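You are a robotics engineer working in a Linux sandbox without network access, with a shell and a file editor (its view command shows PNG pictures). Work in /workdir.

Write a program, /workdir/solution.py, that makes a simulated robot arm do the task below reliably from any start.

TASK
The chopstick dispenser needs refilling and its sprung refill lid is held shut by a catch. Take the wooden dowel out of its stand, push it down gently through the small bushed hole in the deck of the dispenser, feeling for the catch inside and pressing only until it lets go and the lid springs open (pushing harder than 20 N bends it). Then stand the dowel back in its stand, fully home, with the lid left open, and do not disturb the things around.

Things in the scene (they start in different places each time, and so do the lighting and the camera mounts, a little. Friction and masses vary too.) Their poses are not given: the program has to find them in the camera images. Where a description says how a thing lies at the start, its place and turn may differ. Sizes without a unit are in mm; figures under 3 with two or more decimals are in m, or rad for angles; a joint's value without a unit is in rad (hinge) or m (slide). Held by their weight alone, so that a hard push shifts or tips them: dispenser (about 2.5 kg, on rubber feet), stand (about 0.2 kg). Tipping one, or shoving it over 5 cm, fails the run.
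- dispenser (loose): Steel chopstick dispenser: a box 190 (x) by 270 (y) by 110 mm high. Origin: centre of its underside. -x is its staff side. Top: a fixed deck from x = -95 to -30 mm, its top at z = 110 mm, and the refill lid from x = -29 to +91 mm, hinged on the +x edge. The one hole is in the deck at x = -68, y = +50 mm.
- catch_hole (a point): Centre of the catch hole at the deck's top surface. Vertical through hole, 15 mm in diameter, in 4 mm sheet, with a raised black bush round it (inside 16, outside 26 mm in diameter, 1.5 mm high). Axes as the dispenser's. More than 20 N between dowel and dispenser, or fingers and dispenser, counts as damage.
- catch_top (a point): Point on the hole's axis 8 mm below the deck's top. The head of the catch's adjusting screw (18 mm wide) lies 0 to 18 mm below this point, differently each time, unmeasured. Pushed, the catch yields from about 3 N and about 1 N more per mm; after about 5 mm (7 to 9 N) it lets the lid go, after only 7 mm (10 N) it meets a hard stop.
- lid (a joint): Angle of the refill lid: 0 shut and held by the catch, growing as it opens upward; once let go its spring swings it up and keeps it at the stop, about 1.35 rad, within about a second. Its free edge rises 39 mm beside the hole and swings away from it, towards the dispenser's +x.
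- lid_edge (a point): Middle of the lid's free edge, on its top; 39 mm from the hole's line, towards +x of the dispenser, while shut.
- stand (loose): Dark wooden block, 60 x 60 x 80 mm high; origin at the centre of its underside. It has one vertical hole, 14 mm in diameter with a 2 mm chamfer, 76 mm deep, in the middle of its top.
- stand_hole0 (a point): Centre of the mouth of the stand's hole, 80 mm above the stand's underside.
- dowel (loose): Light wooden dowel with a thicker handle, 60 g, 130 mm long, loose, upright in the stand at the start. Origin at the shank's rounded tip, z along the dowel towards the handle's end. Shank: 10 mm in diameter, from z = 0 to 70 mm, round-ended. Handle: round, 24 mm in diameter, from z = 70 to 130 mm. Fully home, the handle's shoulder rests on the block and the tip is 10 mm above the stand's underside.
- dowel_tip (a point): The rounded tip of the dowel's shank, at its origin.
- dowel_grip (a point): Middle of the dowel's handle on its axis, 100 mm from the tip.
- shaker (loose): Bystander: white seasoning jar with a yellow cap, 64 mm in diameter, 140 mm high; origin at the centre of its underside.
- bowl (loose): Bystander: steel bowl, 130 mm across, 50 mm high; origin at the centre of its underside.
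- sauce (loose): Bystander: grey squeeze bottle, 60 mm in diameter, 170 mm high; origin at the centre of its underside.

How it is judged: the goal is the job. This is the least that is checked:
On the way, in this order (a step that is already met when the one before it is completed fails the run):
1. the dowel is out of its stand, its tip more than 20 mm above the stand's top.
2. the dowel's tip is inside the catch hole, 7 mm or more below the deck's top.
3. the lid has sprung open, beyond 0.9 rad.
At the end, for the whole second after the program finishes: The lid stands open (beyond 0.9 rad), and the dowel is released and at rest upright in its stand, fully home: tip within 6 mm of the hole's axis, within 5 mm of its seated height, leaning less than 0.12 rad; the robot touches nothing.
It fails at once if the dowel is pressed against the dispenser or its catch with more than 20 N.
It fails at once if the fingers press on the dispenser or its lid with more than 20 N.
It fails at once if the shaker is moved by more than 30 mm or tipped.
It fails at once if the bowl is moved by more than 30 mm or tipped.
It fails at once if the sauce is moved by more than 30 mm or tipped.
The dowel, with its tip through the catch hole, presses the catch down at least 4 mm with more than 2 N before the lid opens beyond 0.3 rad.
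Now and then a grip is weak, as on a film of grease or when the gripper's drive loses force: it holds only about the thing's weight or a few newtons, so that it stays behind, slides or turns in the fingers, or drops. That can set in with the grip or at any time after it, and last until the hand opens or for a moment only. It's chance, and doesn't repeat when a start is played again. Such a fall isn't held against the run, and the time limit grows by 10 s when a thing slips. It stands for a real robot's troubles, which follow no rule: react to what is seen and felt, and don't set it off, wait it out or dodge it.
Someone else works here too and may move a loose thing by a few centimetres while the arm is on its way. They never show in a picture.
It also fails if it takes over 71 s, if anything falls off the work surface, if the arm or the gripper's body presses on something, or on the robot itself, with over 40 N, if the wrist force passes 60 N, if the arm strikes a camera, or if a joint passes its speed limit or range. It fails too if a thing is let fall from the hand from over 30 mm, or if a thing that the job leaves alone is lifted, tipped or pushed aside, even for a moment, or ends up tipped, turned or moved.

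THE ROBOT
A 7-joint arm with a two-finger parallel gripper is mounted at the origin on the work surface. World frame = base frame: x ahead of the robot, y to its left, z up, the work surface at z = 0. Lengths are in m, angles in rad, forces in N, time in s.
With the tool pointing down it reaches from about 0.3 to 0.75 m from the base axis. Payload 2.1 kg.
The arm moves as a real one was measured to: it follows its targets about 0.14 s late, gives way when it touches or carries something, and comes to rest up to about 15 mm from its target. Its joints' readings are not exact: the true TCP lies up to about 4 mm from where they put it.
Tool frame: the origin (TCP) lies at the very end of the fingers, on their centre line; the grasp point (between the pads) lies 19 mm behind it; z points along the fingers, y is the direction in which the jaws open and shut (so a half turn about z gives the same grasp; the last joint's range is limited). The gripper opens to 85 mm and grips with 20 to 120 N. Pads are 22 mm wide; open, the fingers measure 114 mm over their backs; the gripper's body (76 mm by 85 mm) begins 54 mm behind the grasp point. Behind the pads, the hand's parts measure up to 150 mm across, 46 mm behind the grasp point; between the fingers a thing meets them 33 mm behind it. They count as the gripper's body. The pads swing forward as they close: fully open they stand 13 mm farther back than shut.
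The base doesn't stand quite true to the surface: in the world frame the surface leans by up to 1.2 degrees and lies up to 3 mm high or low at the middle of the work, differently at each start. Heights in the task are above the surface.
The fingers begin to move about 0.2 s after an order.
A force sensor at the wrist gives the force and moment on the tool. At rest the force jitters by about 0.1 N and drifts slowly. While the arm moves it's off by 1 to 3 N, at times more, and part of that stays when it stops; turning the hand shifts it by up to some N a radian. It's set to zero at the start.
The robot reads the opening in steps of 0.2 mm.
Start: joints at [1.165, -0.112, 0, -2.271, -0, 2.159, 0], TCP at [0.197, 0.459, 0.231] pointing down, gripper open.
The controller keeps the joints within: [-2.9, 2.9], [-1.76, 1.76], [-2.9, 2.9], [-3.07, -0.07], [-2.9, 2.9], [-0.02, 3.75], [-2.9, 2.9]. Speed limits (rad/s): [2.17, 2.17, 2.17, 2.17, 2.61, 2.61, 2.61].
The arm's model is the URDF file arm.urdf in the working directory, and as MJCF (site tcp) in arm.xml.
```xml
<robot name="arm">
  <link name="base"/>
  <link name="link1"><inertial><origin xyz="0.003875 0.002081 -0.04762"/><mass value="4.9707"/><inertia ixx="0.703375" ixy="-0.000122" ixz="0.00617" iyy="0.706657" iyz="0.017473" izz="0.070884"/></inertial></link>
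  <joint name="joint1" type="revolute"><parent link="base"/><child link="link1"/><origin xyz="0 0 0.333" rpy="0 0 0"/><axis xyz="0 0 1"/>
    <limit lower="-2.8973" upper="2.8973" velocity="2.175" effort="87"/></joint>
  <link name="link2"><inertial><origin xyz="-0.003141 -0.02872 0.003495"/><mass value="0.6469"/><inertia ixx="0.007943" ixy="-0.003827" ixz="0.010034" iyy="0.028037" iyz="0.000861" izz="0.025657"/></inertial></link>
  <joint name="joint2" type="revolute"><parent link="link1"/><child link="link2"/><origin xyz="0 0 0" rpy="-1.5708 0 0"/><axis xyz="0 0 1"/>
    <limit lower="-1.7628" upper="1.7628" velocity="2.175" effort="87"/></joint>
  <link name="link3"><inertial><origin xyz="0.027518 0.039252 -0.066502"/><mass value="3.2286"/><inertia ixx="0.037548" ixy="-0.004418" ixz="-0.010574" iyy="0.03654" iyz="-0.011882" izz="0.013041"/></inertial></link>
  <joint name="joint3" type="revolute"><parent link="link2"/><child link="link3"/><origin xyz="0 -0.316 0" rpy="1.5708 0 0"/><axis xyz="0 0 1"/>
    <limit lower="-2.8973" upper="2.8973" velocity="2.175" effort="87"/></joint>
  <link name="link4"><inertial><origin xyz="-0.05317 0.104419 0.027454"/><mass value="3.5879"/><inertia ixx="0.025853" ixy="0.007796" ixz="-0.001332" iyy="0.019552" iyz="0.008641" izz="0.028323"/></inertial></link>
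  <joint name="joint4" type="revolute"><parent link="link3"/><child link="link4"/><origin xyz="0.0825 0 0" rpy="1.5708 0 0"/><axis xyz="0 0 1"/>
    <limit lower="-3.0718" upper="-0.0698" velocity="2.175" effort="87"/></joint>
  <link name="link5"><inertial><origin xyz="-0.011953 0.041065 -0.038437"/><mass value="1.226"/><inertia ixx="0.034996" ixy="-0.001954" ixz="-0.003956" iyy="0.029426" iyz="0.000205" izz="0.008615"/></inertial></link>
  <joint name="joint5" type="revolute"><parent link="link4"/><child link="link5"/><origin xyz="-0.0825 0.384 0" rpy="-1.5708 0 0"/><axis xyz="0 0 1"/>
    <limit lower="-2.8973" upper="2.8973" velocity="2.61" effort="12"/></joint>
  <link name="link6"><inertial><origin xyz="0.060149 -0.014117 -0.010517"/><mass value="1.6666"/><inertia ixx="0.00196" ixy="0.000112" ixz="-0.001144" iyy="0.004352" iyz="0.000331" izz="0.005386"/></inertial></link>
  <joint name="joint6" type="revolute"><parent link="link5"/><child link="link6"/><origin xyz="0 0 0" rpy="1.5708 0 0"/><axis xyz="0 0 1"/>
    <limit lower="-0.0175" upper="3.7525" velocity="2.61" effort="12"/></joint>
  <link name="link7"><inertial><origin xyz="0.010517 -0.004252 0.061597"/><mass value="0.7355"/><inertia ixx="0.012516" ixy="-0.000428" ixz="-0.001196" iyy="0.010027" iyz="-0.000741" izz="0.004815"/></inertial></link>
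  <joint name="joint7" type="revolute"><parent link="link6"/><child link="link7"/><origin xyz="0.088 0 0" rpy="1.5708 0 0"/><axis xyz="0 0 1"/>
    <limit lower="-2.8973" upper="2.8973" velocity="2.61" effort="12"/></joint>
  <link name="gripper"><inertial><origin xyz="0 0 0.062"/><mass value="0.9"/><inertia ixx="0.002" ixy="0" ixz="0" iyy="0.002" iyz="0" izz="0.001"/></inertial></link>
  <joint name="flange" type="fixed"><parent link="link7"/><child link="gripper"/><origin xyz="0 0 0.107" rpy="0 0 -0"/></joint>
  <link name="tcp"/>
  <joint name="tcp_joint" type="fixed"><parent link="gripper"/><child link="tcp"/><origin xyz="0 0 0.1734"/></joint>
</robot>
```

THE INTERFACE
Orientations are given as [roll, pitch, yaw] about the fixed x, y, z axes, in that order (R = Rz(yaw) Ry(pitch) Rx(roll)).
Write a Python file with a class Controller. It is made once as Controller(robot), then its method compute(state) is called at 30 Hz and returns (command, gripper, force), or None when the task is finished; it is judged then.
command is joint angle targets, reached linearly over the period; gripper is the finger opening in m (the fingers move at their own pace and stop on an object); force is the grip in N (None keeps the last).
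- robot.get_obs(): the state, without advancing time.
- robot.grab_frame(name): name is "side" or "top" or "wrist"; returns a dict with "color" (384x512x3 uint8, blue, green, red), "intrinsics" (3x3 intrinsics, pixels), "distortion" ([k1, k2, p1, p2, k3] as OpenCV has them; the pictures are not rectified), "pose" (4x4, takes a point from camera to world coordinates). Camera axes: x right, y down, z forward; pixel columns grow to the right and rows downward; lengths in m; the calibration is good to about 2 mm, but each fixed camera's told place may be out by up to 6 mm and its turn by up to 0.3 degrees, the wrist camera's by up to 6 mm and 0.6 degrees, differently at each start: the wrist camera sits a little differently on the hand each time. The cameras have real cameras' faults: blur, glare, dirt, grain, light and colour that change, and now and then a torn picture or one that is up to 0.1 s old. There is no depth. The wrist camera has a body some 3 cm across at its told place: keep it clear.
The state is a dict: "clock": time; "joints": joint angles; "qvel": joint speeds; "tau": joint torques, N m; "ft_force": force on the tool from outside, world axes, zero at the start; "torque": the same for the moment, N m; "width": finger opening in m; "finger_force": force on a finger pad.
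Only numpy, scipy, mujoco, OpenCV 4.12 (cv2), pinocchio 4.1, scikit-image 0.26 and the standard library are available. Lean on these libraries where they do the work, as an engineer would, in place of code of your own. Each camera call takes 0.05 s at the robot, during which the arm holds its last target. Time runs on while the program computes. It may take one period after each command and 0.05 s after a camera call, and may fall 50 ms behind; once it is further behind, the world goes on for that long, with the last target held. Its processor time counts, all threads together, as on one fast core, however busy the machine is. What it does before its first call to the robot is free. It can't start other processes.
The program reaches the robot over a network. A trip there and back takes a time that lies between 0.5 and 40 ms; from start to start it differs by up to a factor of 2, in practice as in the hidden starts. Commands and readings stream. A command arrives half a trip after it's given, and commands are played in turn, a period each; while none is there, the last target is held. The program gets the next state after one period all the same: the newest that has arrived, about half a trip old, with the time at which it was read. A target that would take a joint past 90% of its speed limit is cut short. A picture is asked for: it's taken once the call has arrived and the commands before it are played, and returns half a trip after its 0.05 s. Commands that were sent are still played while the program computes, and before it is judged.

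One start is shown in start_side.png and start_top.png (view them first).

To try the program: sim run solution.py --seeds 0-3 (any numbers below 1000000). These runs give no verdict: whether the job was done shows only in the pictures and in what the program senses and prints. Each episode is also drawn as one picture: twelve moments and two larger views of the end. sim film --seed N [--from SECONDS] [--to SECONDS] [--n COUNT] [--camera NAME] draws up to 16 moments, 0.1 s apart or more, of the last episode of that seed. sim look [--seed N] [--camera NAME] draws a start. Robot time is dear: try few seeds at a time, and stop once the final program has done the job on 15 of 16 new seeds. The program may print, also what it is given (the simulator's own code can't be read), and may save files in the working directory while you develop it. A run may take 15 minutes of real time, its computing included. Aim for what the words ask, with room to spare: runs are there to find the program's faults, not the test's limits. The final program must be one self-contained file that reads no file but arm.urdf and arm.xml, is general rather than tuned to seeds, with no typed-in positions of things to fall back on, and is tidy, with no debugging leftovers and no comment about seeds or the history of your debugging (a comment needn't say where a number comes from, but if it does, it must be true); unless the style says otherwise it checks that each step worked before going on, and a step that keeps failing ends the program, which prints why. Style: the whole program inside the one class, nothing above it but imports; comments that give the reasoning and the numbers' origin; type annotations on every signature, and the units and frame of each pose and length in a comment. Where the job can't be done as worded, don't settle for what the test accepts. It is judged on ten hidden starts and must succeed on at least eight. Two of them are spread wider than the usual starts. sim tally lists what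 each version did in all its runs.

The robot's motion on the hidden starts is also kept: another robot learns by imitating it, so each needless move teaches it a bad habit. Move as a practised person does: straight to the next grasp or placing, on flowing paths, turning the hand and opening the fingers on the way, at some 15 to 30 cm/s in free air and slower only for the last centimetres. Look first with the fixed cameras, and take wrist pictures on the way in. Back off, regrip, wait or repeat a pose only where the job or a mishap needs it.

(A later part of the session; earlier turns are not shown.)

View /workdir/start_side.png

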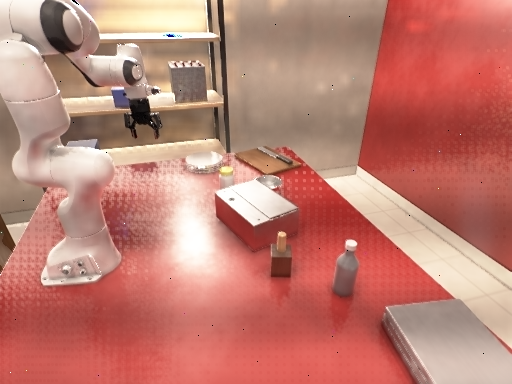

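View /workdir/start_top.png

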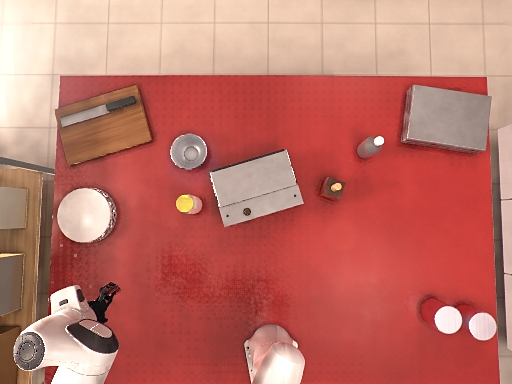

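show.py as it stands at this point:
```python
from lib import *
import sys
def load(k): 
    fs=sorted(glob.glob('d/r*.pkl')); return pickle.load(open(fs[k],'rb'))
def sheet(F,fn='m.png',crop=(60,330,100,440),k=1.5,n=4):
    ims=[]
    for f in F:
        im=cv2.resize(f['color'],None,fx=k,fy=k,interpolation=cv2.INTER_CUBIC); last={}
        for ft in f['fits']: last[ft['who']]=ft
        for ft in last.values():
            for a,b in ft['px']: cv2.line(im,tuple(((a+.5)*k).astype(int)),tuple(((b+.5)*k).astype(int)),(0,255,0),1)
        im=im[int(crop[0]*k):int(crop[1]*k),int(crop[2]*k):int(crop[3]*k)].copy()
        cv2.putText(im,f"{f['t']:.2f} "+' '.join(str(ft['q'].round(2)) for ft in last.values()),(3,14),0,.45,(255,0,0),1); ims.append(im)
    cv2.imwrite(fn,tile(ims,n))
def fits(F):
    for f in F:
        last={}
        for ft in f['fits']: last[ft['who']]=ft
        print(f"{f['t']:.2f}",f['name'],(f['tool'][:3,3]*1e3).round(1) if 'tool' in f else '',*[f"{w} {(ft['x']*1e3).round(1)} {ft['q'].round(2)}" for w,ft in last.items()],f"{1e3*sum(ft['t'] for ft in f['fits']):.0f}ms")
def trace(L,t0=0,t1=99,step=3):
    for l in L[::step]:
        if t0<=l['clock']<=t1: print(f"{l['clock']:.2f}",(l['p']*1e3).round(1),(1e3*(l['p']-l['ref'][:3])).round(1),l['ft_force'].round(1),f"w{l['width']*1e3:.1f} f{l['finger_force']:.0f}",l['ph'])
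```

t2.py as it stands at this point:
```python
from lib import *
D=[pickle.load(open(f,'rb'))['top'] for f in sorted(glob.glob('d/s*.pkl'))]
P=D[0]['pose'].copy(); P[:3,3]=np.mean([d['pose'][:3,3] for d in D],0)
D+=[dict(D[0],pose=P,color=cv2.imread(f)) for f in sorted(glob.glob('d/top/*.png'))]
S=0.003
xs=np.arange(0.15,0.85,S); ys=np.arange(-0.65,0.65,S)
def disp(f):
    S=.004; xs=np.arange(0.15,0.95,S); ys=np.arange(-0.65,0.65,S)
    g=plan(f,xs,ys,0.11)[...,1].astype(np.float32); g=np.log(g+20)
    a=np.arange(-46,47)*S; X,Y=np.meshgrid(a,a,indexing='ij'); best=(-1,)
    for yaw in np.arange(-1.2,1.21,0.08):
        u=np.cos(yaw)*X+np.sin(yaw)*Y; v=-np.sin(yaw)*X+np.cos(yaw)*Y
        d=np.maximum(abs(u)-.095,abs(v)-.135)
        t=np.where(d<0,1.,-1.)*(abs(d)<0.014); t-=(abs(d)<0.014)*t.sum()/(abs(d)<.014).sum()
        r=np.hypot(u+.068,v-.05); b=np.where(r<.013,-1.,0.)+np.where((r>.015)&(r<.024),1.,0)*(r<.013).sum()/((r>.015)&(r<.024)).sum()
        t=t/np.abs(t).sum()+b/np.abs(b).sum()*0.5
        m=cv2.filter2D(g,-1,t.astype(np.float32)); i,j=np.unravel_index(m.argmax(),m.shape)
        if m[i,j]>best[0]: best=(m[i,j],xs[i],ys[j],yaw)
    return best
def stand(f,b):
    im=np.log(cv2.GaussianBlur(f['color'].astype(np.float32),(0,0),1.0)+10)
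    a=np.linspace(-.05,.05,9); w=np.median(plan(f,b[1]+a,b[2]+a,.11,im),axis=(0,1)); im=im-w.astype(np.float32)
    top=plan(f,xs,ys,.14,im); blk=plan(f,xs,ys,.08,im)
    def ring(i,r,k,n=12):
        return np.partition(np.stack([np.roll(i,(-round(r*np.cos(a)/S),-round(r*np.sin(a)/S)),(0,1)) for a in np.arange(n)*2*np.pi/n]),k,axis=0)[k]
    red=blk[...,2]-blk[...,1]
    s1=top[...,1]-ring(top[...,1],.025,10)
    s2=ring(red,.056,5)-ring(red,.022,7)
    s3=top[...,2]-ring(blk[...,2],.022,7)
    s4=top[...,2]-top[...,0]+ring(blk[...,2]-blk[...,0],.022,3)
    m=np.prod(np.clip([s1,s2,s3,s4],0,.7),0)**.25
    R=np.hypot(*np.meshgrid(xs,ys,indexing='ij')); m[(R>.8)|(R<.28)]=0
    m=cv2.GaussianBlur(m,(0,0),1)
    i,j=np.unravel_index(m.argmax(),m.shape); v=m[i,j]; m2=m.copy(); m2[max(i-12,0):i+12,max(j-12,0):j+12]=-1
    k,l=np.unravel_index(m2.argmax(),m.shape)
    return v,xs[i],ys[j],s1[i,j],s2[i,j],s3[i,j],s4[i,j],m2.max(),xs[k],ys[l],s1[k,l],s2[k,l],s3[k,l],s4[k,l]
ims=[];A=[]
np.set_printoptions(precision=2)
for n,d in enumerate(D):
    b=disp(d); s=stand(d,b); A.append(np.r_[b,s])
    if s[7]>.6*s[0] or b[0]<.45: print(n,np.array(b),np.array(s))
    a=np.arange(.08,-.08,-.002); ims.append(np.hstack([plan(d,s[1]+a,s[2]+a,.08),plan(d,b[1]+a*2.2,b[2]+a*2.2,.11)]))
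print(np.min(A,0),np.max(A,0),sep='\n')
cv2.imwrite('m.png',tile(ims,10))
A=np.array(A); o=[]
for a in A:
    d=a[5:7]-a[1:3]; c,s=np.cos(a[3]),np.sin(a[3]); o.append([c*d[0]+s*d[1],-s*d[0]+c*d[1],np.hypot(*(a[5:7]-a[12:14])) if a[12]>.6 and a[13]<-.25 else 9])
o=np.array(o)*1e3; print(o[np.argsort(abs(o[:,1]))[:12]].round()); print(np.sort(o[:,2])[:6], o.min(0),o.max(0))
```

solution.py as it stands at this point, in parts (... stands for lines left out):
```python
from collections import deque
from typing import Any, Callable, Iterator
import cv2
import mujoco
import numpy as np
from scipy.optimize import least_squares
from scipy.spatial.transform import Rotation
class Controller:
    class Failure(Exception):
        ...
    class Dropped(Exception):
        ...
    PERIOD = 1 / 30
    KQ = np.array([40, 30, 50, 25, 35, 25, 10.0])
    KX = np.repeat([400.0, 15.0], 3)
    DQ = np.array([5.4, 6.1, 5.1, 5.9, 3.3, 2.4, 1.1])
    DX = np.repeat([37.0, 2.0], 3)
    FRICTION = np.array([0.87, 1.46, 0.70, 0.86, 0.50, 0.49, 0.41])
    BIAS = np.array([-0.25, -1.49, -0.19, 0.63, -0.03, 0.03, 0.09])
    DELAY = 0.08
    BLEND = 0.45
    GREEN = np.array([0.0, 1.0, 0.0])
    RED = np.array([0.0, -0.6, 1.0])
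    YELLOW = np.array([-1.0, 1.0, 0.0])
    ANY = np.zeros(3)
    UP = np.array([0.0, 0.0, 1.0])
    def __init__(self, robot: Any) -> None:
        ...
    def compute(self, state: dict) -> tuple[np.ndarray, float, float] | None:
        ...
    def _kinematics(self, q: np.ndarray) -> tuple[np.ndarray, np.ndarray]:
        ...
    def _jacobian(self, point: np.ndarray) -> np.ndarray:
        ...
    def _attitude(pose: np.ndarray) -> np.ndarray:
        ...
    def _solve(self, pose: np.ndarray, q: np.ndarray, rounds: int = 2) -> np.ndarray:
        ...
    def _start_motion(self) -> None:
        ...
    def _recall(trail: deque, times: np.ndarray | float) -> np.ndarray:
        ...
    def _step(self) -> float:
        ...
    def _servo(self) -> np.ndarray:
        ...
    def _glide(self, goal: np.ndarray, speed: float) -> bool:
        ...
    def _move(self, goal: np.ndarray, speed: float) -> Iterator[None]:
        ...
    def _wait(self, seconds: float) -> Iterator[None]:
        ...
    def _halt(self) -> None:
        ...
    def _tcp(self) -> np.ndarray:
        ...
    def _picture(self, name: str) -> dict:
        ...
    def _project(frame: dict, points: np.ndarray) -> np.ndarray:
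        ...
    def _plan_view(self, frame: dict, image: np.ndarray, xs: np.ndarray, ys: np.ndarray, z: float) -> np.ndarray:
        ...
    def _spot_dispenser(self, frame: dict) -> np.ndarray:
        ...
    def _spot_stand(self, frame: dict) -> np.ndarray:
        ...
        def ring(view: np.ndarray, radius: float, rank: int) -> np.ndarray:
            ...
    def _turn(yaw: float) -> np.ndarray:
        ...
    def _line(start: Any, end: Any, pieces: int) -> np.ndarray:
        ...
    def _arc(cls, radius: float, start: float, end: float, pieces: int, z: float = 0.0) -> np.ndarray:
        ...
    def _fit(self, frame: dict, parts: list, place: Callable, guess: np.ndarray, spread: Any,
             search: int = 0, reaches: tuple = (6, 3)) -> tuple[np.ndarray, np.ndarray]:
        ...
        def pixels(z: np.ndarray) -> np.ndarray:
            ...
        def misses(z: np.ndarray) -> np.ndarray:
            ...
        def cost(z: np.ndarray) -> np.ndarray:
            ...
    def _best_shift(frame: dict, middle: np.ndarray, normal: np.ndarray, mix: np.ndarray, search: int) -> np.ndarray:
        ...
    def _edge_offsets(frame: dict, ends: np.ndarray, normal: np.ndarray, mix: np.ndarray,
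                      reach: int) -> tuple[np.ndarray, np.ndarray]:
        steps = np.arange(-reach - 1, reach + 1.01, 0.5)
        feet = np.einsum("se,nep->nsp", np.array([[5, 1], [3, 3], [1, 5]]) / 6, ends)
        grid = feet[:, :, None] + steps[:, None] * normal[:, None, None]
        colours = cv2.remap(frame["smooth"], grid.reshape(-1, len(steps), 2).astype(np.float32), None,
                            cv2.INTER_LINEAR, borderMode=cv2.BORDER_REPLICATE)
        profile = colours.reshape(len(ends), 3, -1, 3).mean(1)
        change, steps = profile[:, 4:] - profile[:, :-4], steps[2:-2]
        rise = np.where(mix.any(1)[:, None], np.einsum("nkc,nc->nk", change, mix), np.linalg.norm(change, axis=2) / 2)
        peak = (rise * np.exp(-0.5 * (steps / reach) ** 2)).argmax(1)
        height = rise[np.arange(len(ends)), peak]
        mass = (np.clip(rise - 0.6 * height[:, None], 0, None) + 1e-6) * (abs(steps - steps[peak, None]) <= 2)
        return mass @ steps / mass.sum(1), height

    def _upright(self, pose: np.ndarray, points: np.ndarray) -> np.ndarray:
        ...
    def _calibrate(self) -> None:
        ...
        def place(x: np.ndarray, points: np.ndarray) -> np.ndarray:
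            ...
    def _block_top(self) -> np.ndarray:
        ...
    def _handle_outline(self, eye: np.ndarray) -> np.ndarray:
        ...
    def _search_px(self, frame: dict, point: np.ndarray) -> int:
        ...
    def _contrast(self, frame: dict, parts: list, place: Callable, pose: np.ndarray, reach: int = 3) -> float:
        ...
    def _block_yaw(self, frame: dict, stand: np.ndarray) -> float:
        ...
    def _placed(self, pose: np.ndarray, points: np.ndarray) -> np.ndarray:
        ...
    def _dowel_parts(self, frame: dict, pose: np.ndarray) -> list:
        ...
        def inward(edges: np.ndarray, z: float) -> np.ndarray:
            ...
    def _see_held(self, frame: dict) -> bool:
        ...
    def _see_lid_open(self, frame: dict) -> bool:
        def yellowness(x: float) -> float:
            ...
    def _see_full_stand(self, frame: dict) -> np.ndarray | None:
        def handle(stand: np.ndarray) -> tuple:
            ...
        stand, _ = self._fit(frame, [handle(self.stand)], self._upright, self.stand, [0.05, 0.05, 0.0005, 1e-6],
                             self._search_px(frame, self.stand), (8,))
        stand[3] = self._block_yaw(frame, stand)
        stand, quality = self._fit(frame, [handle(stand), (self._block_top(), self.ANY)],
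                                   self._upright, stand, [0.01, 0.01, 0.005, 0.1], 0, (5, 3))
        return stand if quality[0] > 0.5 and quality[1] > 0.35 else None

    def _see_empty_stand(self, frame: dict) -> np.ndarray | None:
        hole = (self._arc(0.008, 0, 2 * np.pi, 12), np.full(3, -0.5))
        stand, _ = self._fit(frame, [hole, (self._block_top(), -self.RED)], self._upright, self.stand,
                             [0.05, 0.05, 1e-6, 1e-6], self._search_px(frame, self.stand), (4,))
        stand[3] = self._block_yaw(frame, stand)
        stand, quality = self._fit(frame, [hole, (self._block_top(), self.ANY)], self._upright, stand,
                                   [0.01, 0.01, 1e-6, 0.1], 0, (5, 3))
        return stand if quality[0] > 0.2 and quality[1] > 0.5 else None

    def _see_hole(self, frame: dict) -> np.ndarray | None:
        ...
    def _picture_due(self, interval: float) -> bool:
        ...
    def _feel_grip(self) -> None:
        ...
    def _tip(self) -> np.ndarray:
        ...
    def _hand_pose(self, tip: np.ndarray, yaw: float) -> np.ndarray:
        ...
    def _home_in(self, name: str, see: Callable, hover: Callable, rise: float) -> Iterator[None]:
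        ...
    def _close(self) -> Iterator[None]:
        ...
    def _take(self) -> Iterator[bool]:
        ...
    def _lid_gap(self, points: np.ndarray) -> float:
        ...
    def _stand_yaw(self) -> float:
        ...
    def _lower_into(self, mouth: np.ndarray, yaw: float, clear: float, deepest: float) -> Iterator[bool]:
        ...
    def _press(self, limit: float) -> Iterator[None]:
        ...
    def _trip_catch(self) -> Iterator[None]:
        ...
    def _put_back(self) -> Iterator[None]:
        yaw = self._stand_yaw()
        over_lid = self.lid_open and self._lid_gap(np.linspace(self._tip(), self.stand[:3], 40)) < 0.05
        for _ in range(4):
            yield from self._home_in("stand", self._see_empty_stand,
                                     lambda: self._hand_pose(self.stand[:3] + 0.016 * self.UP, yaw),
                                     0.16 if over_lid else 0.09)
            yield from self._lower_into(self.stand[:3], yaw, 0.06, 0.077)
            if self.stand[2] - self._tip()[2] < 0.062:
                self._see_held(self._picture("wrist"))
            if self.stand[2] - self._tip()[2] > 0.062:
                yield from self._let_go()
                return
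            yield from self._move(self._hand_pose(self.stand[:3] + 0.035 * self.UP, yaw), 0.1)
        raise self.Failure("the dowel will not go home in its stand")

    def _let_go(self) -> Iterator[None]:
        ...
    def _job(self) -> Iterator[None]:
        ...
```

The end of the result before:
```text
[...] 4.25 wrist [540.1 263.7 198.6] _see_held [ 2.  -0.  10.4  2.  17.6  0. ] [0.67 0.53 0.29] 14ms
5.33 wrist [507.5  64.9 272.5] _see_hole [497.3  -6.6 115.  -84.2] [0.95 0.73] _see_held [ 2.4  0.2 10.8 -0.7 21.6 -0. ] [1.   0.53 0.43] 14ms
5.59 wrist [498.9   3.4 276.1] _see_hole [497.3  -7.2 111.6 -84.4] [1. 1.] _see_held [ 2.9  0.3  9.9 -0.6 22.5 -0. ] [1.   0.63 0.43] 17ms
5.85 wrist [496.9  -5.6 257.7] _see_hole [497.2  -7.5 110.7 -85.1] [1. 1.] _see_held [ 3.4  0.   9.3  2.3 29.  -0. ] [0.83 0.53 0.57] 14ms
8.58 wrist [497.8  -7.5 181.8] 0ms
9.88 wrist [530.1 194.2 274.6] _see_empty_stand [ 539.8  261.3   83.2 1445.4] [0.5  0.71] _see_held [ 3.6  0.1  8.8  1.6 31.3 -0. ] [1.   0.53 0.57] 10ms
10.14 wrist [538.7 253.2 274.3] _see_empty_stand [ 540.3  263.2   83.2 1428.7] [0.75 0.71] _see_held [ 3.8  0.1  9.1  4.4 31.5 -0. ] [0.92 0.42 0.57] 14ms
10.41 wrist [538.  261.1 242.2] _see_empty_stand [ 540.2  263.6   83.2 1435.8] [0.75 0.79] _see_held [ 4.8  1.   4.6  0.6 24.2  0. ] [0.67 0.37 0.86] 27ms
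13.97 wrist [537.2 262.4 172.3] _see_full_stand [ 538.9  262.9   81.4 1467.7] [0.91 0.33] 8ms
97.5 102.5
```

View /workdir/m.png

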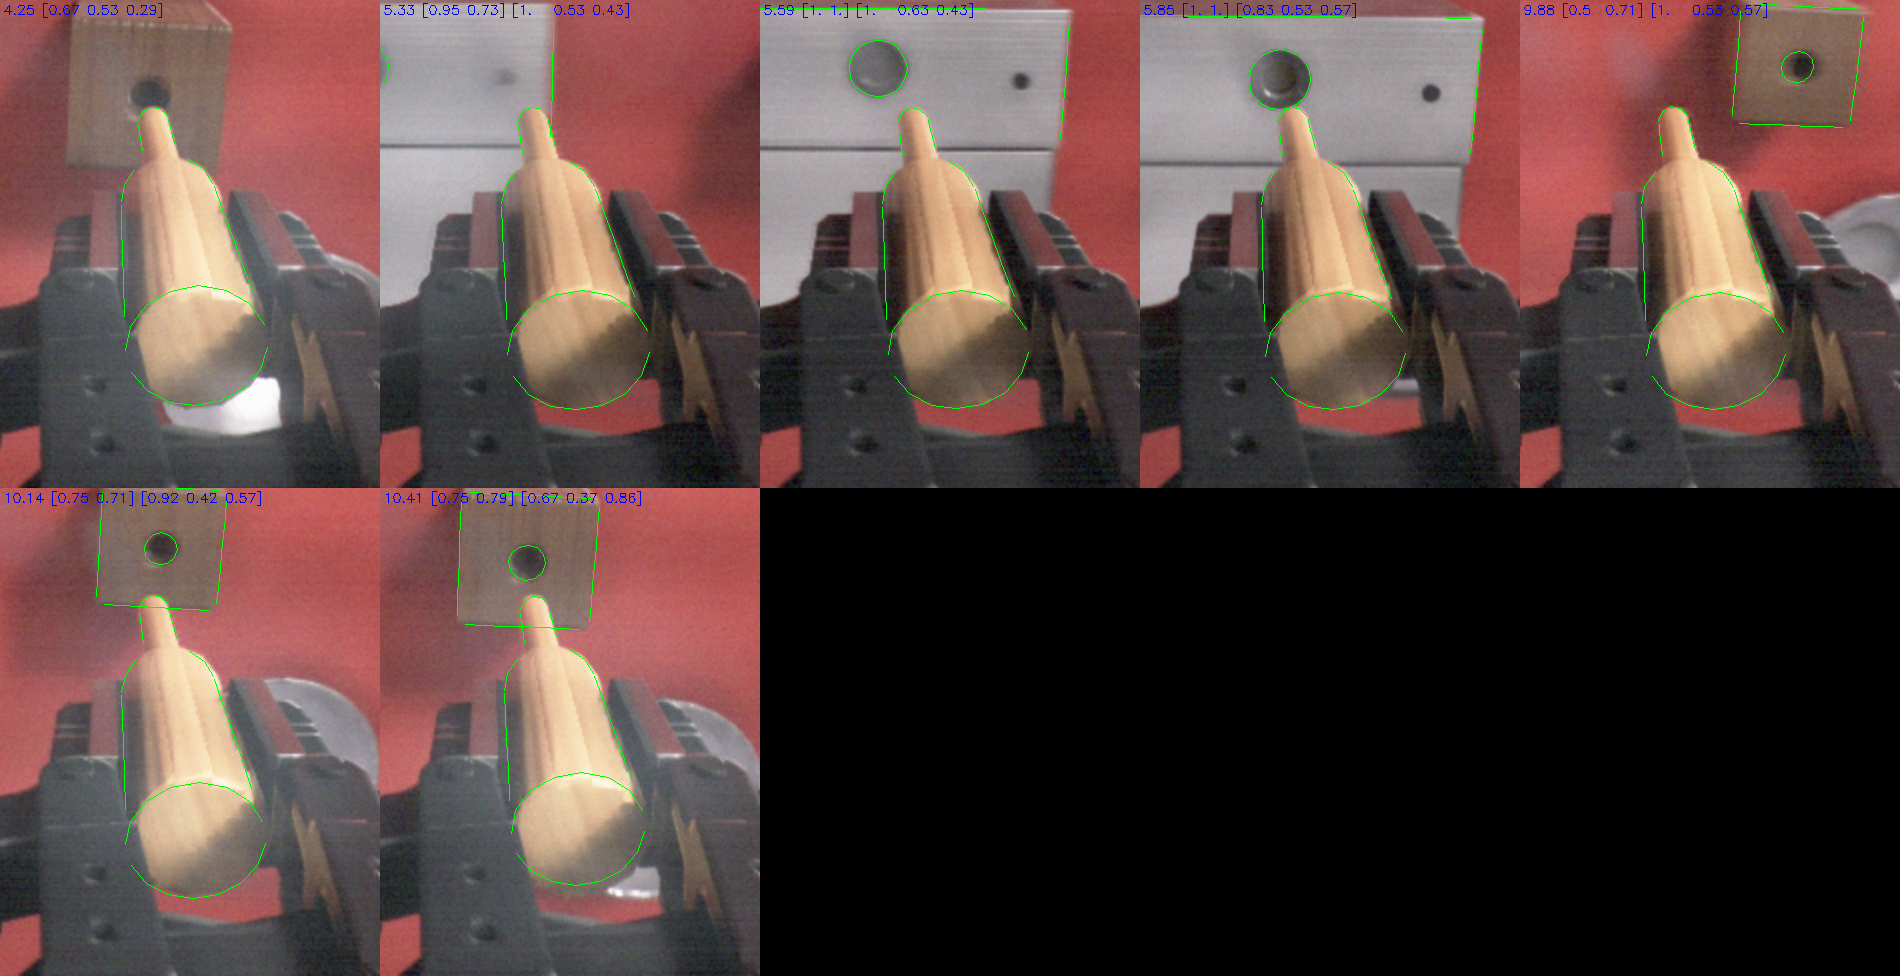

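```bash
cd /workdir; cat > b2.py <<'E'
from show import *
import dev
np.set_printoptions(precision=1)
c=dev.Controller(None)
fs=sorted(glob.glob('d/r*.pkl'))[3:]
def variant(L,F,flank,spread):
    g=[l['p'][2] for l in L if '_close' in l['ph']][-1]; st=[ft['x'] for f in F for ft in f['fits'] if ft['who']=='_see_full_stand' and '_take' in f['phase']][-1]
    a=np.array([0,0,st[2]+.03-g,0,0,0]); X=[];Q=[]
    for f in F:
        if not any(t['who']=='_see_held' for t in f['fits']): continue
        fr=dict(f,pose=np.linalg.inv(f['tool'])@f['pose'],smooth=cv2.GaussianBlur(f['color'].astype(np.float32),(0,0),.8))
        P=c._dowel_parts(fr,a)
        if not flank: P[1]=(P[1][0][:-8],P[1][1])
        x,q=c._fit(fr,P,c._placed,a,spread,0,(12,6,3)); X.append(np.r_[x[0],x[2]-a[2],x[4],c._placed(x,-.1*c.UP)[:2]]*1e3); Q.append(q.mean())
    return np.array(X),min(Q)
for fn in fs:
    L,F=pickle.load(open(fn,'rb'))
    g=[l['p'][2] for l in L if '_close' in l['ph']][-1]; s=[l['p'][2] for l in L if '_let_go' in l['ph']][0]
    print(fn[-12:-4],'seat-grasp %.1f'%((s-g)*1e3))
    for fl,sp in ((1,[.002,.001,.005,.01,.03,1e-6]),(0,[.002,.001,.005,.01,.03,1e-6]),(0,[.0004,.001,.005,.01,.02,1e-6])):
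        X,q=variant(L,F,fl,sp); print('    x %.1f pitch %3.0f'%(X[:,0].mean(),X[:,2].mean()),'tip',X[:,3:].mean(0),X[:,3:].std(0),'q%.2f'%q,'dz',X[:,1])
E
python b2.py
```

```text
56167788 seat-grasp 0.1
    x 0.4 pitch  14 tip [-0.9  0.8] [0.5 0.1] q0.50 dz [-2.1 -3.2 -0.2 -1.1  2.8 -3.1 -2.4 -1.9 -2. ]
    x 0.0 pitch   9 tip [-0.9  0.8] [0.5 0.2] q0.69 dz [-2.3 -3.4 -1.1 -1.1  4.2 -2.9 -1.4 -1.4 -1.9]
    x -0.0 pitch   9 tip [-0.9  0.8] [0.3 0.1] q0.61 dz [-1.4 -0.3 -1.5 -1.6  1.8 -2.3 -1.6 -1.4 -1.4]
82389099 seat-grasp 3.6
    x 0.3 pitch  11 tip [-0.8 -0. ] [0.2 0.1] q0.79 dz [-3.1 -3.4 -2.9 -4.  -7.4 -7.8 -6.5 -6.6 -6.7]
    x 0.6 pitch  13 tip [-0.7  0. ] [0.2 0.1] q0.73 dz [-4.2 -4.5 -4.3 -4.4 -7.8 -8.2 -6.4 -7.  -6.7]
    x 0.1 pitch   9 tip [-0.8 -0. ] [0.1 0.1] q0.78 dz [-2.9 -2.7 -2.6 -3.4 -7.1 -7.4 -6.4 -6.6 -6.5]
66366336 seat-grasp 3.9
    x 0.9 pitch -10 tip [2.  0.3] [0.3 0.1] q0.84 dz [-1.  -0.9 -0.7 -0.5 -2.3 -5.7 -5.7 -4.7 -4.3 -4.7]
    x 1.1 pitch -10 tip [2.  0.3] [0.3 0.1] q0.85 dz [-1.1 -1.  -0.9 -0.9 -2.4 -5.9 -5.7 -4.7 -4.4 -4.9]
    x 0.5 pitch -12 tip [1.7 0.2] [0.3 0.1] q0.76 dz [-0.4 -0.2 -0.1  0.  -1.2 -4.2 -4.3 -4.  -3.9 -4.2]
63305479 seat-grasp -0.1
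    x 0.3 pitch   9 tip [-0.6  0.2] [0.3 0.1] q0.81 dz [-1.5 -1.7 -2.4 -1.4 -1.2 -1.4]
    x 0.3 pitch   9 tip [-0.6  0.2] [0.3 0.2] q0.75 dz [-0.9 -1.9 -2.4 -1.4 -1.1 -1.2]
    x 0.1 pitch   8 tip [-0.7  0.2] [0.2 0.1] q0.78 dz [-1.2 -1.2 -1.7 -1.  -1.  -1.1]
39113798 seat-grasp 0.1
    x 1.6 pitch  17 tip [-0.   0.5] [0.2 0.1] q0.83 dz [-3.5 -4.1 -4.2 -4.3 -3.7 -5.3 -5.1]
    x 1.7 pitch  17 tip [-0.   0.5] [0.2 0.1] q0.90 dz [-3.5 -4.1 -4.2 -4.3 -3.8 -5.2 -5.1]
    x 0.4 pitch   7 tip [-0.3  0.4] [0.2 0.1] q0.71 dz [-2.4 -2.6 -2.3 -2.5 -2.4 -2.7 -2.8]
89159470 seat-grasp 5.0
    x 2.0 pitch  18 tip [0.2 0.2] [0.1 0.1] q0.48 dz [-5.5 -4.3 -5.1 -4.8 -3.5 -4.4 -2.7]
    x 1.9 pitch  16 tip [0.3 0.2] [0.2 0.1] q0.47 dz [-5.1 -4.  -4.7 -4.8 -3.5 -4.  -4.7]
    x 0.3 pitch   6 tip [-0.3 -0. ] [0.1 0.1] q0.63 dz [-3.  -1.8 -1.9 -2.3 -2.4 -2.1 -1.7]
11555661 seat-grasp 0.0
    x -0.5 pitch  -1 tip [-0.4  0.5] [0.1 0.1] q0.90 dz [ 0.2  0.4  0.4 -0.5  0.  -0.2 -0.1]
    x -0.6 pitch  -2 tip [-0.4  0.5] [0.1 0.1] q0.92 dz [ 0.3  0.6  0.6 -0.3  0.1 -0.1  0.1]
    x -0.3 pitch  -0 tip [-0.2  0.6] [0.1 0.1] q0.92 dz [-0.3 -0.  -0.1 -0.7 -0.3 -0.5 -0.5]
04688839 seat-grasp 0.0
    x 0.2 pitch  24 tip [-2.2  0. ] [0.1 0.1] q0.47 dz [-0.7 -0.6 -0.1 -0.3 -0.1  0.1 -0.5]
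    x 0.1 pitch  24 tip [-2.3  0. ] [0.1 0.1] q0.51 dz [-0.8 -0.6  0.  -0.1 -0.   0.3 -0.6]
    x 0.0 pitch  22 tip [-2.2  0. ] [0.2 0.1] q0.51 dz [-0.2 -0.3  0.1 -0.1 -0.   0.2  0. ]
12946840 seat-grasp 0.0
    x 0.8 pitch   0 tip [0.8 0.4] [0.3 0.1] q0.66 dz [-1.3 -3.4 -1.5 -1.9 -1.6 -1.6]
    x 1.1 pitch   2 tip [0.8 0.5] [0.3 0.1] q0.81 dz [-1.7 -3.6 -2.5 -1.8 -2.  -1.9]
    x 0.3 pitch  -2 tip [0.4 0.4] [0.3 0.1] q0.75 dz [-0.9 -1.3 -0.9 -0.7 -1.1 -0.9]
63055977 seat-grasp -3.4
    x 0.2 pitch  32 tip [-3.1  0.1] [1.  0.1] q0.70 dz [-1.4 -2.2 -1.8  0.5  1.   1.2]
    x 0.1 pitch  31 tip [-3.1  0.1] [1.  0.1] q0.80 dz [-2.  -2.4 -2.   0.6  3.   0.8]
    x 0.0 pitch  31 tip [-3.1  0.1] [1.  0.1] q0.76 dz [-1.8 -2.1 -2.   2.   1.5  1.5]
41097049 seat-grasp -0.0
    x -0.3 pitch  -6 tip [ 0.3 -0.1] [0.2 0.1] q0.52 dz [-0.2 -0.3 -0.4 -0.3 -0.9 -0.   0.1 -1.2 -1.3]
    x 0.2 pitch  -1 tip [ 0.3 -0.1] [0.6 0.1] q0.58 dz [-0.5 -0.6 -0.6 -0.7 -2.9 -0.4 -0.4 -2.7 -2.7]
    x -0.1 pitch  -6 tip [ 0.5 -0.1] [0.2 0.1] q0.61 dz [-0.9 -0.8 -0.8 -0.8 -0.7 -0.7 -0.7 -0.9 -0.8]
```

```bash
cd /workdir; cp solution.py d/v2.py; cat > solution.py <<'E'
from collections import deque
from typing import Any, Callable, Generator

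import cv2
import mujoco
import numpy as np
from numpy.typing import ArrayLike
from scipy.optimize import least_squares
from scipy.spatial.transform import Rotation


class Controller:
    """Trips the dispenser's catch with the dowel, then stands the dowel back in its stand.

    The top camera says roughly where things are. The wrist camera then measures the target and the
    held dowel in the same pictures, so that errors of the arm and of the camera's mount largely
    cancel. The catch and the dowel's seat are found by touch. Each step is a generator that yields
    once per control period.

    Units are m, rad, N and s; "px" is pixels. Frames:
      world  the robot's base frame; it is meant wherever no other frame is named.
      hand   the tool frame turned half a turn about x: origin at the TCP, z from the fingertips to
             the wrist. A hand that points straight down has roll = pitch = 0.
      dowel  origin in the middle of the handle, z towards the handle's end: the tip is at z = -0.1.
      hole   origin at the catch hole's centre on the deck, axes as the dispenser's.
      stand  origin at the mouth of the stand's hole, axes along the block's edges.
    Poses of the hand and the dowel are [x, y, z, roll, pitch, yaw]; those of the hole and the
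    stand, which stay upright, are [x, y, z, yaw].
    An outline is an (n, 2, 3) array of short edges; a part is an outline with the colour mix that
    is brighter on the left of its edges as a camera sees them.
    """

    class Failure(Exception):
        """A step keeps failing; the message says why."""

    class Unseen(Failure):
        """The wrist camera does not find a thing where it was expected."""

    class Dropped(Exception):
        """The fingers have lost the dowel."""

    Step = Generator[None, None, None]
    Part = tuple[np.ndarray, np.ndarray]

    PERIOD = 1 / 30  # s
    UP = np.array([0.0, 0.0, 1.0])
    TIP = -0.1 * UP  # m, dowel frame

    # The arm acts as a joint spring plus a Cartesian spring at the flange, with dry friction that
    # leaves a dead band of 5 to 10 mm. Rounded from fits to a logged free-air motion, which this
    # model reproduces to about 1 mrad. Joint 5 did not move in it, so its values are estimates.
    JOINT_SPRING = np.array([40, 30, 50, 25, 35, 25, 10.0])  # N m/rad
    JOINT_DAMPER = np.array([5.4, 6.1, 5.1, 5.9, 3.3, 2.4, 1.1])  # N m s/rad
    FLANGE_SPRING = np.repeat([400.0, 15.0], 3)  # N/m, N m/rad
    FLANGE_DAMPER = np.repeat([37.0, 2.0], 3)  # N s/m, N m s/rad
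    FRICTION = np.array([0.87, 1.46, 0.70, 0.86, 0.50, 0.49, 0.41])  # N m
    TORQUE_BIAS = np.array([-0.25, -1.49, -0.19, 0.63, -0.03, 0.03, 0.09])  # N m
    DELAY = 0.08  # s from a command to its effect in the readings, with the model compensated
    BLEND = 0.45  # s over which the path is smoothed: 0.28 m/s is reached at about 1.2 m/s^2

    GRIP = 60.0  # N: mid-range, ample for a 10 N push
    OPEN = 0.055  # m: 15 mm of room each side of the handle, yet slim beside the dispenser
    GRASP_DEPTH = 0.017  # m from the TCP back to the handle's middle: about the pads' centre

    # Colour mixes (blue, green, red) that tell a thing from its background.
    GREEN = np.array([0.0, 1.0, 0.0])  # light wood and steel against the red table or anything dark
    RED = np.array([0.0, -0.6, 1.0])  # the table against the dark block
    YELLOW = np.array([-1.0, 1.0, 0.0])  # light wood against table, steel and fingers alike
    ANY = np.zeros(3)  # no known sign: any change of colour counts

    # Axes (m, world x and y) of the maps of the work surface; they cover the arm's reach.
    CELL = 0.003
    XS = np.arange(0.10, 0.90, CELL)
    YS = np.arange(-0.65, 0.65, CELL)

    def __init__(self, robot: Any) -> None:
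        cv2.setNumThreads(1)  # all threads' time counts, and the pictures are small
        self.robot = robot
        self.model = mujoco.MjModel.from_xml_path("arm.xml")
        self.data = mujoco.MjData(self.model)
        self.script = self._job()
        self.state: dict = {}
        self.forces: deque = deque(maxlen=30)  # N, the last second of wrist forces
        self.force_zero = np.zeros(3)  # N, what the sensor reads when nothing is touched
        self.load = np.zeros(3)  # N that the arm is to exert at the TCP on top of moving itself
        self.opening = self.OPEN  # m, ordered
        self.last_picture = 0.0  # s
        self.hand_in_camera = np.eye(4)  # m, the hand frame in the wrist camera's told frame
        self.mount_error = np.eye(4)  # m, the wrist camera's true frame in its told frame
        self.hole = np.zeros(4)  # pose, m and rad, world; set from the first picture
        self.stand = np.zeros(4)  # likewise
        self.stray = np.zeros(6)  # pose of a lost dowel, m and rad, world
        self.held = np.zeros(6)  # pose of the held dowel, m and rad, hand frame
        self.grasped = np.zeros(6)  # the same as it was when the fingers closed
        self.holding = False
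        self.lid_open = False

    def compute(self, state: dict) -> tuple[np.ndarray, float, float] | None:
        """Advance the job by one period; returns joint targets (rad), opening (m) and grip (N)."""
        self.state = state
        self.forces.append(state["ft_force"])
        try:
            next(self.script)
        except StopIteration:
            return None
        except self.Failure as why:
            print(f"Giving up: {why}.")
            return None
        return self._servo(), self.opening, self.GRIP

    # ------------------------------------------------------------------ the job

    def _job(self) -> Step:
        spare_stand = self._survey()
        self._start_motion()
        lost = False
        for _ in range(7):
            try:
                if lost:
                    yield from self._recover()
                    lost = False
                if not (self.holding or self.lid_open):
                    try:
                        yield from self._take()
                    except self.Unseen:
                        if spare_stand is None:
                            raise
                        self.stand, spare_stand = spare_stand, None
                        continue
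                    spare_stand = None
                if self.holding:
                    # A poor grasp is mended by way of the stand, the one place that holds the dowel upright.
                    if not self.lid_open and self._grasp_is_sound():
                        yield from self._trip_catch()
                    yield from self._put_back()
                if self.lid_open:
                    if (yield from self._dowel_is_home()):
                        print("Done: the lid is open and the dowel is back in its stand.")
                        return
                    lost = True
            except self.Dropped:
                print(f"The dowel slipped out of the fingers at {self.now:.1f} s.")
                lost = True
        raise self.Failure("the dowel keeps slipping")

    def _survey(self) -> np.ndarray:
        """Look before moving. Returns the second likeliest stand pose (m, rad, world) as a spare."""
        self._calibrate()
        for _ in range(3):
            self.overview = self._picture("top")
            self.hole, sureness = self._spot_dispenser(self.overview)
            self.first_hole = self.hole
            (self.stand, likeness), (spare, _) = self._spot_stands(self.overview)
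            self.first_stand = self.stand
            # About half the lowest scores that the true things got in a hundred top pictures.
            if sureness > 0.2 and likeness > 0.06:
                self.state = self.robot.get_obs()
                return spare
        raise self.Failure("the top camera does not show both the dispenser and the dowel")

    def _take(self) -> Step:
        """Grasp the dowel in its stand from above and draw it out."""
        self.opening = self.OPEN
        self.held = self.grasped = np.r_[self.GRASP_DEPTH * self.UP, 0, 0, 0]
        yaw = self._stand_yaw()

        def hover() -> np.ndarray:  # the fingertips 18 mm above the handle's end
            return np.r_[self.stand[:3] + 0.078 * self.UP, 0, 0, yaw]

        yield from self._home_in("dowel in its stand", self._see_full_stand, hover, 0.065)
        grasp = self._hand_pose(self.stand[:3] - 0.07 * self.UP, yaw)  # the shank is 70 mm long
        yield from self._move(grasp, 0.12)
        yield from self._wait(0.15)  # with the fingers' own 0.2 s, they close as the hand arrives
        yield from self._close()
        yield from self._move(grasp + np.r_[0.15 * self.UP, 0, 0, 0], 0.2)
        while self._tcp()[2] < grasp[2] + 0.085:  # until the tip has come into view
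            yield
        self._feel_grip()
        self._see_held(self._picture("wrist"))

    def _grasp_is_sound(self) -> bool:
        """Whether the grasp will do for pressing: firm, straight and not slid down the pads."""
        return not self._grip_is_weak() and abs(self.held[4]) < 0.2 and self.held[2] > self.GRASP_DEPTH - 0.009

    def _trip_catch(self) -> Step:
        """Put the tip through the bush, press until the catch lets go, and see that the lid is up."""
        # With the jaws along the lid's edge the hand is slimmest towards the lid, and the camera
        # is on the staff side, out of the lid's swing.
        yaw = self.hole[3]

        def hover() -> np.ndarray:
            return self._hand_pose(self.hole[:3] + 0.016 * self.UP, yaw)

        # The catch lets go at 7 to 9 N. Later tries allow for a false zero, still far from 20 N.
        for limit in (9.5, 12.0, 13.0, 13.0):
            # Carried 0.186 m up, the tip clears even the 0.17 m bottle.
            yield from self._home_in("catch hole", self._see_hole, hover, 0.06)
            yield from self._lower_into(self.hole[:3], yaw, 0.0, 0.032)  # the catch is 8 to 26 mm down
            if self.hole[2] - self._tip()[2] > 0.003:  # else it met the bush or the deck
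                yield from self._press(limit)
            clear = self.aim.copy()
            clear[2] = hover()[2] + 0.024
            self.last_picture = self.now + 0.1  # the lid needs 0.3 s to uncover the chopsticks
            while not (self._glide(clear, 0.15) and (self.lid_open or self._tcp()[2] > clear[2] - 0.003)):
                self._feel_grip()
                if not self.lid_open and self._picture_due():
                    self.lid_open = self._see_lid_open(self._picture("wrist"))
                yield
            if self.lid_open:
                return
        raise self.Failure("the lid is still shut after four tries at the catch")

    def _press(self, limit: float) -> Step:
        """Press on at 11 mm/s until the force dips as the catch lets go, or reaches limit (N)."""
        peak, start, regrips = 0.0, self._tcp()[2], 0
        while self._tcp()[2] > self.hole[2] + 0.02:  # the fingers stay 20 mm off the deck
            self._feel_grip()
            force = self._force()[2]
            peak = max(peak, force)
            if force > limit or (peak > 6.0 and force < peak - 1.5):  # the logged dips were about 4 N
                break
            # 5 mm of catch takes 7 N or more, so with less the dowel is sliding in the fingers.
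            sliding = start - self._tcp()[2] > 0.005 and peak < 5.5
            if (sliding or self._grip_is_weak()) and regrips < 2:
                yield from self._regrip()
                peak, start, regrips = 0.0, self._tcp()[2], regrips + 1
            # The soft arm would lag 1.5 mm a newton; only a capped share is fed back, so that
            # the force cannot run away on something rigid.
            self.load = -0.7 * np.clip(force, 0.0, 7.0) * self.UP
            self._glide(self.aim - np.r_[self.UP, 0, 0, 0], 0.011)
            yield
        self._halt()

    def _regrip(self) -> Step:
        """Renew the grip while the dowel stands on the catch, too briefly for it to topple."""
        self._halt()
        unloaded = self.aim + np.r_[0.005 * self.UP, 0, 0, 0]
        while self._force()[2] > 1.5 and not self._glide(unloaded, 0.015):
            yield
        self._halt()
        self.opening = 0.034
        yield from self._wait(0.1)
        yield from self._close()

    def _put_back(self) -> Step:
        """Lower the dowel into its stand until the shoulder is felt to seat, and let go."""
        yaw = self._stand_yaw()
        # The tip is carried 0.186 m up, or 0.256 m where its way leads over the open lid.
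        way = np.linspace(self._tip()[:2], self.stand[:2], 60)
        way = np.c_[way, np.full(len(way), 0.186)]
        rise = 0.09 if self._headroom(self._heights(0.045, False), way) > 0 else 0.16

        def hover() -> np.ndarray:
            return self._hand_pose(self.stand[:3] + 0.016 * self.UP, yaw)

        for _ in range(4):
            yield from self._home_in("stand", self._see_empty_stand, hover, rise)
            yield from self._lower_into(self.stand[:3], yaw, 0.057, 0.08)  # seated, the tip is 70 mm down
            if self.stand[2] - self._tip()[2] < 0.06:  # stopped early, unless the dowel has slid
                self._see_held(self._picture("wrist"))
            if self.stand[2] - self._tip()[2] > 0.06:
                yield from self._let_go(0.075)
                return
            yield from self._move(self._hand_pose(self.stand[:3] + 0.035 * self.UP, yaw), 0.1)
        raise self.Failure("the dowel will not go home in its stand")

    def _dowel_is_home(self) -> Generator[None, None, bool]:
        """With the hand above the stand, see whether the dowel is seated in it."""
        yield from self._wait(self.BLEND)
        for _ in range(3):
            if self._see_full_stand(self._picture("wrist")) is not None:
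                return True
            yield from self._wait(0.1)
        return False

    # ------------------------------------------------------------------ mishaps

    def _recover(self) -> Step:
        """Find a lost dowel. It ends up in the hand, or is seen to be in its stand."""
        self.opening = self.OPEN
        self.load = np.zeros(3)
        if np.linalg.norm(self.aim[:2] - self.stand[:2]) < 0.06:
            yield from self._move(np.r_[self.aim[:2], max(self.aim[2], self.stand[2] + 0.09), self.aim[3:]], 0.2)
            if (yield from self._dowel_is_home()):
                return
        # From 0.29 m up the wrist camera looks over the open lid and a dowel standing in the catch
        # hole. At the start pose the arm hides nothing from the top camera.
        yield from self._move(np.r_[self.aim[:2], max(self.aim[2], 0.29), self.aim[3:]], 0.2)
        for lookout in (self.aim, np.r_[self.start_pose[:2], self.aim[2], self.start_pose[3:]]):
            yield from self._move(lookout, 0.28)
            yield from self._wait(0.8)  # for the hand and the dowel to come to rest
            wrist = self._picture("wrist")
            if self._spot_in_hole(wrist):
                yield from self._pick_from_hole()
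                return
            if self._spot_lying([wrist, self._picture("top")]):
                yield from self._pick_lying()
                return
        raise self.Failure("the dowel fell and cannot be seen")

    def _pick_from_hole(self) -> Step:
        """Grasp the dowel along its axis as it leans in the catch hole, and draw it out."""
        def grasp() -> np.ndarray:
            return np.r_[self._placed(self.stray, -self.GRASP_DEPTH * self.UP), self.stray[3:]]

        yield from self._pick(grasp, 0.065)
        yield from self._move(self._backed(self.aim, 0.05), 0.1)

    def _pick_lying(self) -> Step:
        """Grasp the lying dowel with the hand leaning 45 degrees over the handle's end.

        Another 45 degrees the other way then stands it upright. Where the leaning hand has no room
        or reach, the dowel is first picked up from above and laid down where it has.
        """
        heights = self._heights(0.008, True)

        def fits(pose: np.ndarray) -> bool:
            return self._hand_room(heights, pose) > 0 and self._reachable(pose)

        def leaning() -> np.ndarray:
            return self._lying_grasp(self.stray, np.pi / 4, 0.0)

        def upright() -> np.ndarray:
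            return self._lying_grasp(self.stray, 0.0, turn)

        if not fits(leaning()):
            # Free places near the dowel come first, on a grid in the middle of the arm's reach.
            places = [np.r_[self._turn(bearing) @ [reach, 0.0, self.stand[2] - 0.068], 0, np.pi / 2, bearing + side]
                      for bearing in np.arange(-0.9, 0.91, 0.15) for reach in (0.33, 0.4, 0.47)
                      for side in (0.0, 0.8, -0.8, 1.5, -1.5)]
            places.sort(key=lambda place: np.linalg.norm(place[:2] - self.stray[:2]))
            roomy = self._heights(0.04, True)
            for place in places:
                body = self._placed(place, np.linspace(self.TIP, 0.03 * self.UP, 10))
                poses = [self._lying_grasp(place, pitch, 0.0) for pitch in (0.0, np.pi / 4)]
                if self._headroom(roomy, body) > 0 and all(self._hand_room(roomy, p) > 0 and fits(p) for p in poses):
                    break
            else:
                raise self.Failure("there is no room to turn the fallen dowel upright")
            for turn in (0.0, np.pi):
                laid = self._lying_grasp(place, 0.0, turn)
                if fits(upright()) and self._reachable(laid):
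                    break
            else:
                raise self.Failure("the dowel fell where the hand cannot get at it")
            yield from self._pick(upright, 0.06)
            yield from self._move(np.r_[self.aim[:2], 0.26, self.aim[3:]], 0.2)
            yield from self._move(np.r_[laid[:2], 0.26, laid[3:]], 0.28)
            yield from self._move(self._backed(laid, 0.035), 0.2)
            yield from self._touch_down(self._backed(laid, -0.015))
            yield from self._let_go(0.12)
            self.stray = place
        yield from self._pick(leaning, 0.06)
        yield from self._move(self.aim + np.r_[0.1 * self.UP, 0, 0, 0], 0.15)

    def _lying_grasp(self, dowel: np.ndarray, pitch: float, turn: float) -> np.ndarray:
        """Hand pose (m, rad, world) for a lying dowel's pose; turn (rad) is 0 or a half turn."""
        # The TCP goes 5 mm towards the tip, nearer the centre of mass, and as low as leaves the
        # lower corner of the 22 mm pads 3 mm above the surface, itself 12 mm below the axis.
        tcp = self._placed(dowel, -0.005 * self.UP) + (0.011 * np.sin(pitch) - 0.009) * self.UP
        bearing = np.arctan2(tcp[1], tcp[0])  # yaws near it keep joint 7 in its range
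        return np.r_[tcp, 0.0, pitch, bearing + (dowel[5] + turn - bearing + np.pi) % (2 * np.pi) - np.pi]

    def _pick(self, grasp: Callable[[], np.ndarray], standoff: float) -> Step:
        """Grasp the stray dowel at hand pose grasp() (world), from standoff (m) back along the fingers."""
        def hover() -> np.ndarray:
            return self._backed(grasp(), standoff)

        yield from self._home_in("fallen dowel", self._see_stray, hover, max(0.0, 0.26 - hover()[2]), False)
        yield from self._move(self._backed(grasp(), 0.02), 0.1)
        yield from self._touch_down(grasp())
        yield from self._close()
        tcp, attitude = self._kinematics(self.state["joints"])
        axis = self._attitude(self.stray)[:, 2] @ attitude
        middle = (self.stray[:3] - tcp) @ attitude * [1, 0, 1]  # the jaws centre it in y
        self.held = self.grasped = np.r_[middle, 0.0, np.arctan2(axis[0], axis[2]), 0.0]

    def _touch_down(self, goal: np.ndarray) -> Step:
        """Move slowly to hand pose goal (m, rad, world), or until something pushes back with 4 N."""
        yield from self._wait(self.BLEND)
        self.force_zero = np.median(list(self.forces)[-5:], 0)
        end = np.inf
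        while self.now < end:
            if self._glide(goal, 0.03):
                end = min(end, self.now + self.BLEND)
            if self._force()[2] > 4.0:
                self._halt()
                self.aim[:3] = self._tcp() + 0.001 * self.UP
                return
            yield

    # ------------------------------------------------------------------ skills

    def _home_in(self, name: str, see: Callable[[dict], np.ndarray | None], hover: Callable[[], np.ndarray],
                 rise: float, look_first: bool = True) -> Step:
        """Go to hand pose hover() (world) over a thing that see() keeps measuring on the way in.

        A long way is travelled rise (m) higher; with look_first the hand stays up there until the
        thing has been seen. Ends when two pictures agree, since any one may be torn or stale.
        """
        fixes = []
        travelling = np.linalg.norm(hover()[:2] - self.aim[:2]) > 0.04
        deadline = np.inf
        while True:
            self._feel_grip()
            if np.linalg.norm(self._tcp()[:2] - hover()[:2]) < 0.08 and self._picture_due():
                frame = self._picture("wrist")
                if (fix := see(frame)) is not None:
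                    fixes.append(fix[:3])
                if self.holding:
                    self._see_held(frame)
            goal = hover()
            if not travelling:
                arrived = self._glide(goal, 0.14)
                agreed = len(fixes) > 1 and np.all(abs(fixes[-1] - fixes[-2]) < [0.002, 0.002, 0.004])
                if arrived and agreed and np.linalg.norm(self._tcp()[:2] - goal[:2]) < 0.004:
                    return
            elif self.aim[2] < goal[2] + rise - 0.025:
                arrived = self._glide(np.r_[self.aim[:2], goal[2] + rise, self.aim[3:]], 0.22)
            else:
                arrived = self._glide(goal + np.r_[rise * self.UP, 0, 0, 0], 0.28)
                travelling = not (arrived and (fixes or not look_first))
            if arrived:
                deadline = min(deadline, self.now + 5.0)
            if self.now > deadline:
                raise self.Unseen(f"the wrist camera cannot make out the {name}")
            yield

    def _lower_into(self, mouth: np.ndarray, yaw: float, free: float, deepest: float) -> Step:
        """Lower the tip into a hole until it touches something or is deepest (m) below the mouth.

        mouth is the hole's centre (m, world), yaw the hand's (rad). Once in, it goes briskly down
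        to depth free (m). At the slow 25 mm/s a rigid touch peaks at about 7 N.
        """
        mouth = mouth.copy()
        self.force_zero = np.median(self.forces, 0)
        start = self.now
        while self.now < start + 7.0:
            self._feel_grip()
            tip = self._tip()
            depth = mouth[2] - tip[2]
            if depth < -0.004:  # the sensor's zero wanders, so it is renewed up to the last moment
                self.force_zero = np.median(self.forces, 0)
            force = self._force()
            # The catch yields from 3 N. At the rim a little more is allowed, for the round tip
            # to slide in; a weak grip may not hold even the 3 N.
            touch = 4.5 if depth < 0.004 else 1.4 if self._grip_is_weak() else 2.2
            if depth > deepest or (depth > -0.006 and force[2] > touch):
                break
            if depth > -0.003:  # give way sideways, 2 mm/s a newton beyond the sensor's noise
                mouth[:2] += 0.002 * self.PERIOD * (force[:2] - np.clip(force[:2], -1.2, 1.2))
            goal = self._hand_pose(mouth, yaw)
            aimed = goal[2] - self.aim[2]
            # The holes leave 2 and 2.5 mm of play: the tip stays 4 mm up until it is within 1.5 mm.
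            lined_up = np.linalg.norm(tip[:2] - mouth[:2]) < 0.0015 or self.now > start + 1.5
            goal[2] += -deepest - 0.01 if lined_up or aimed > -0.0035 else 0.004
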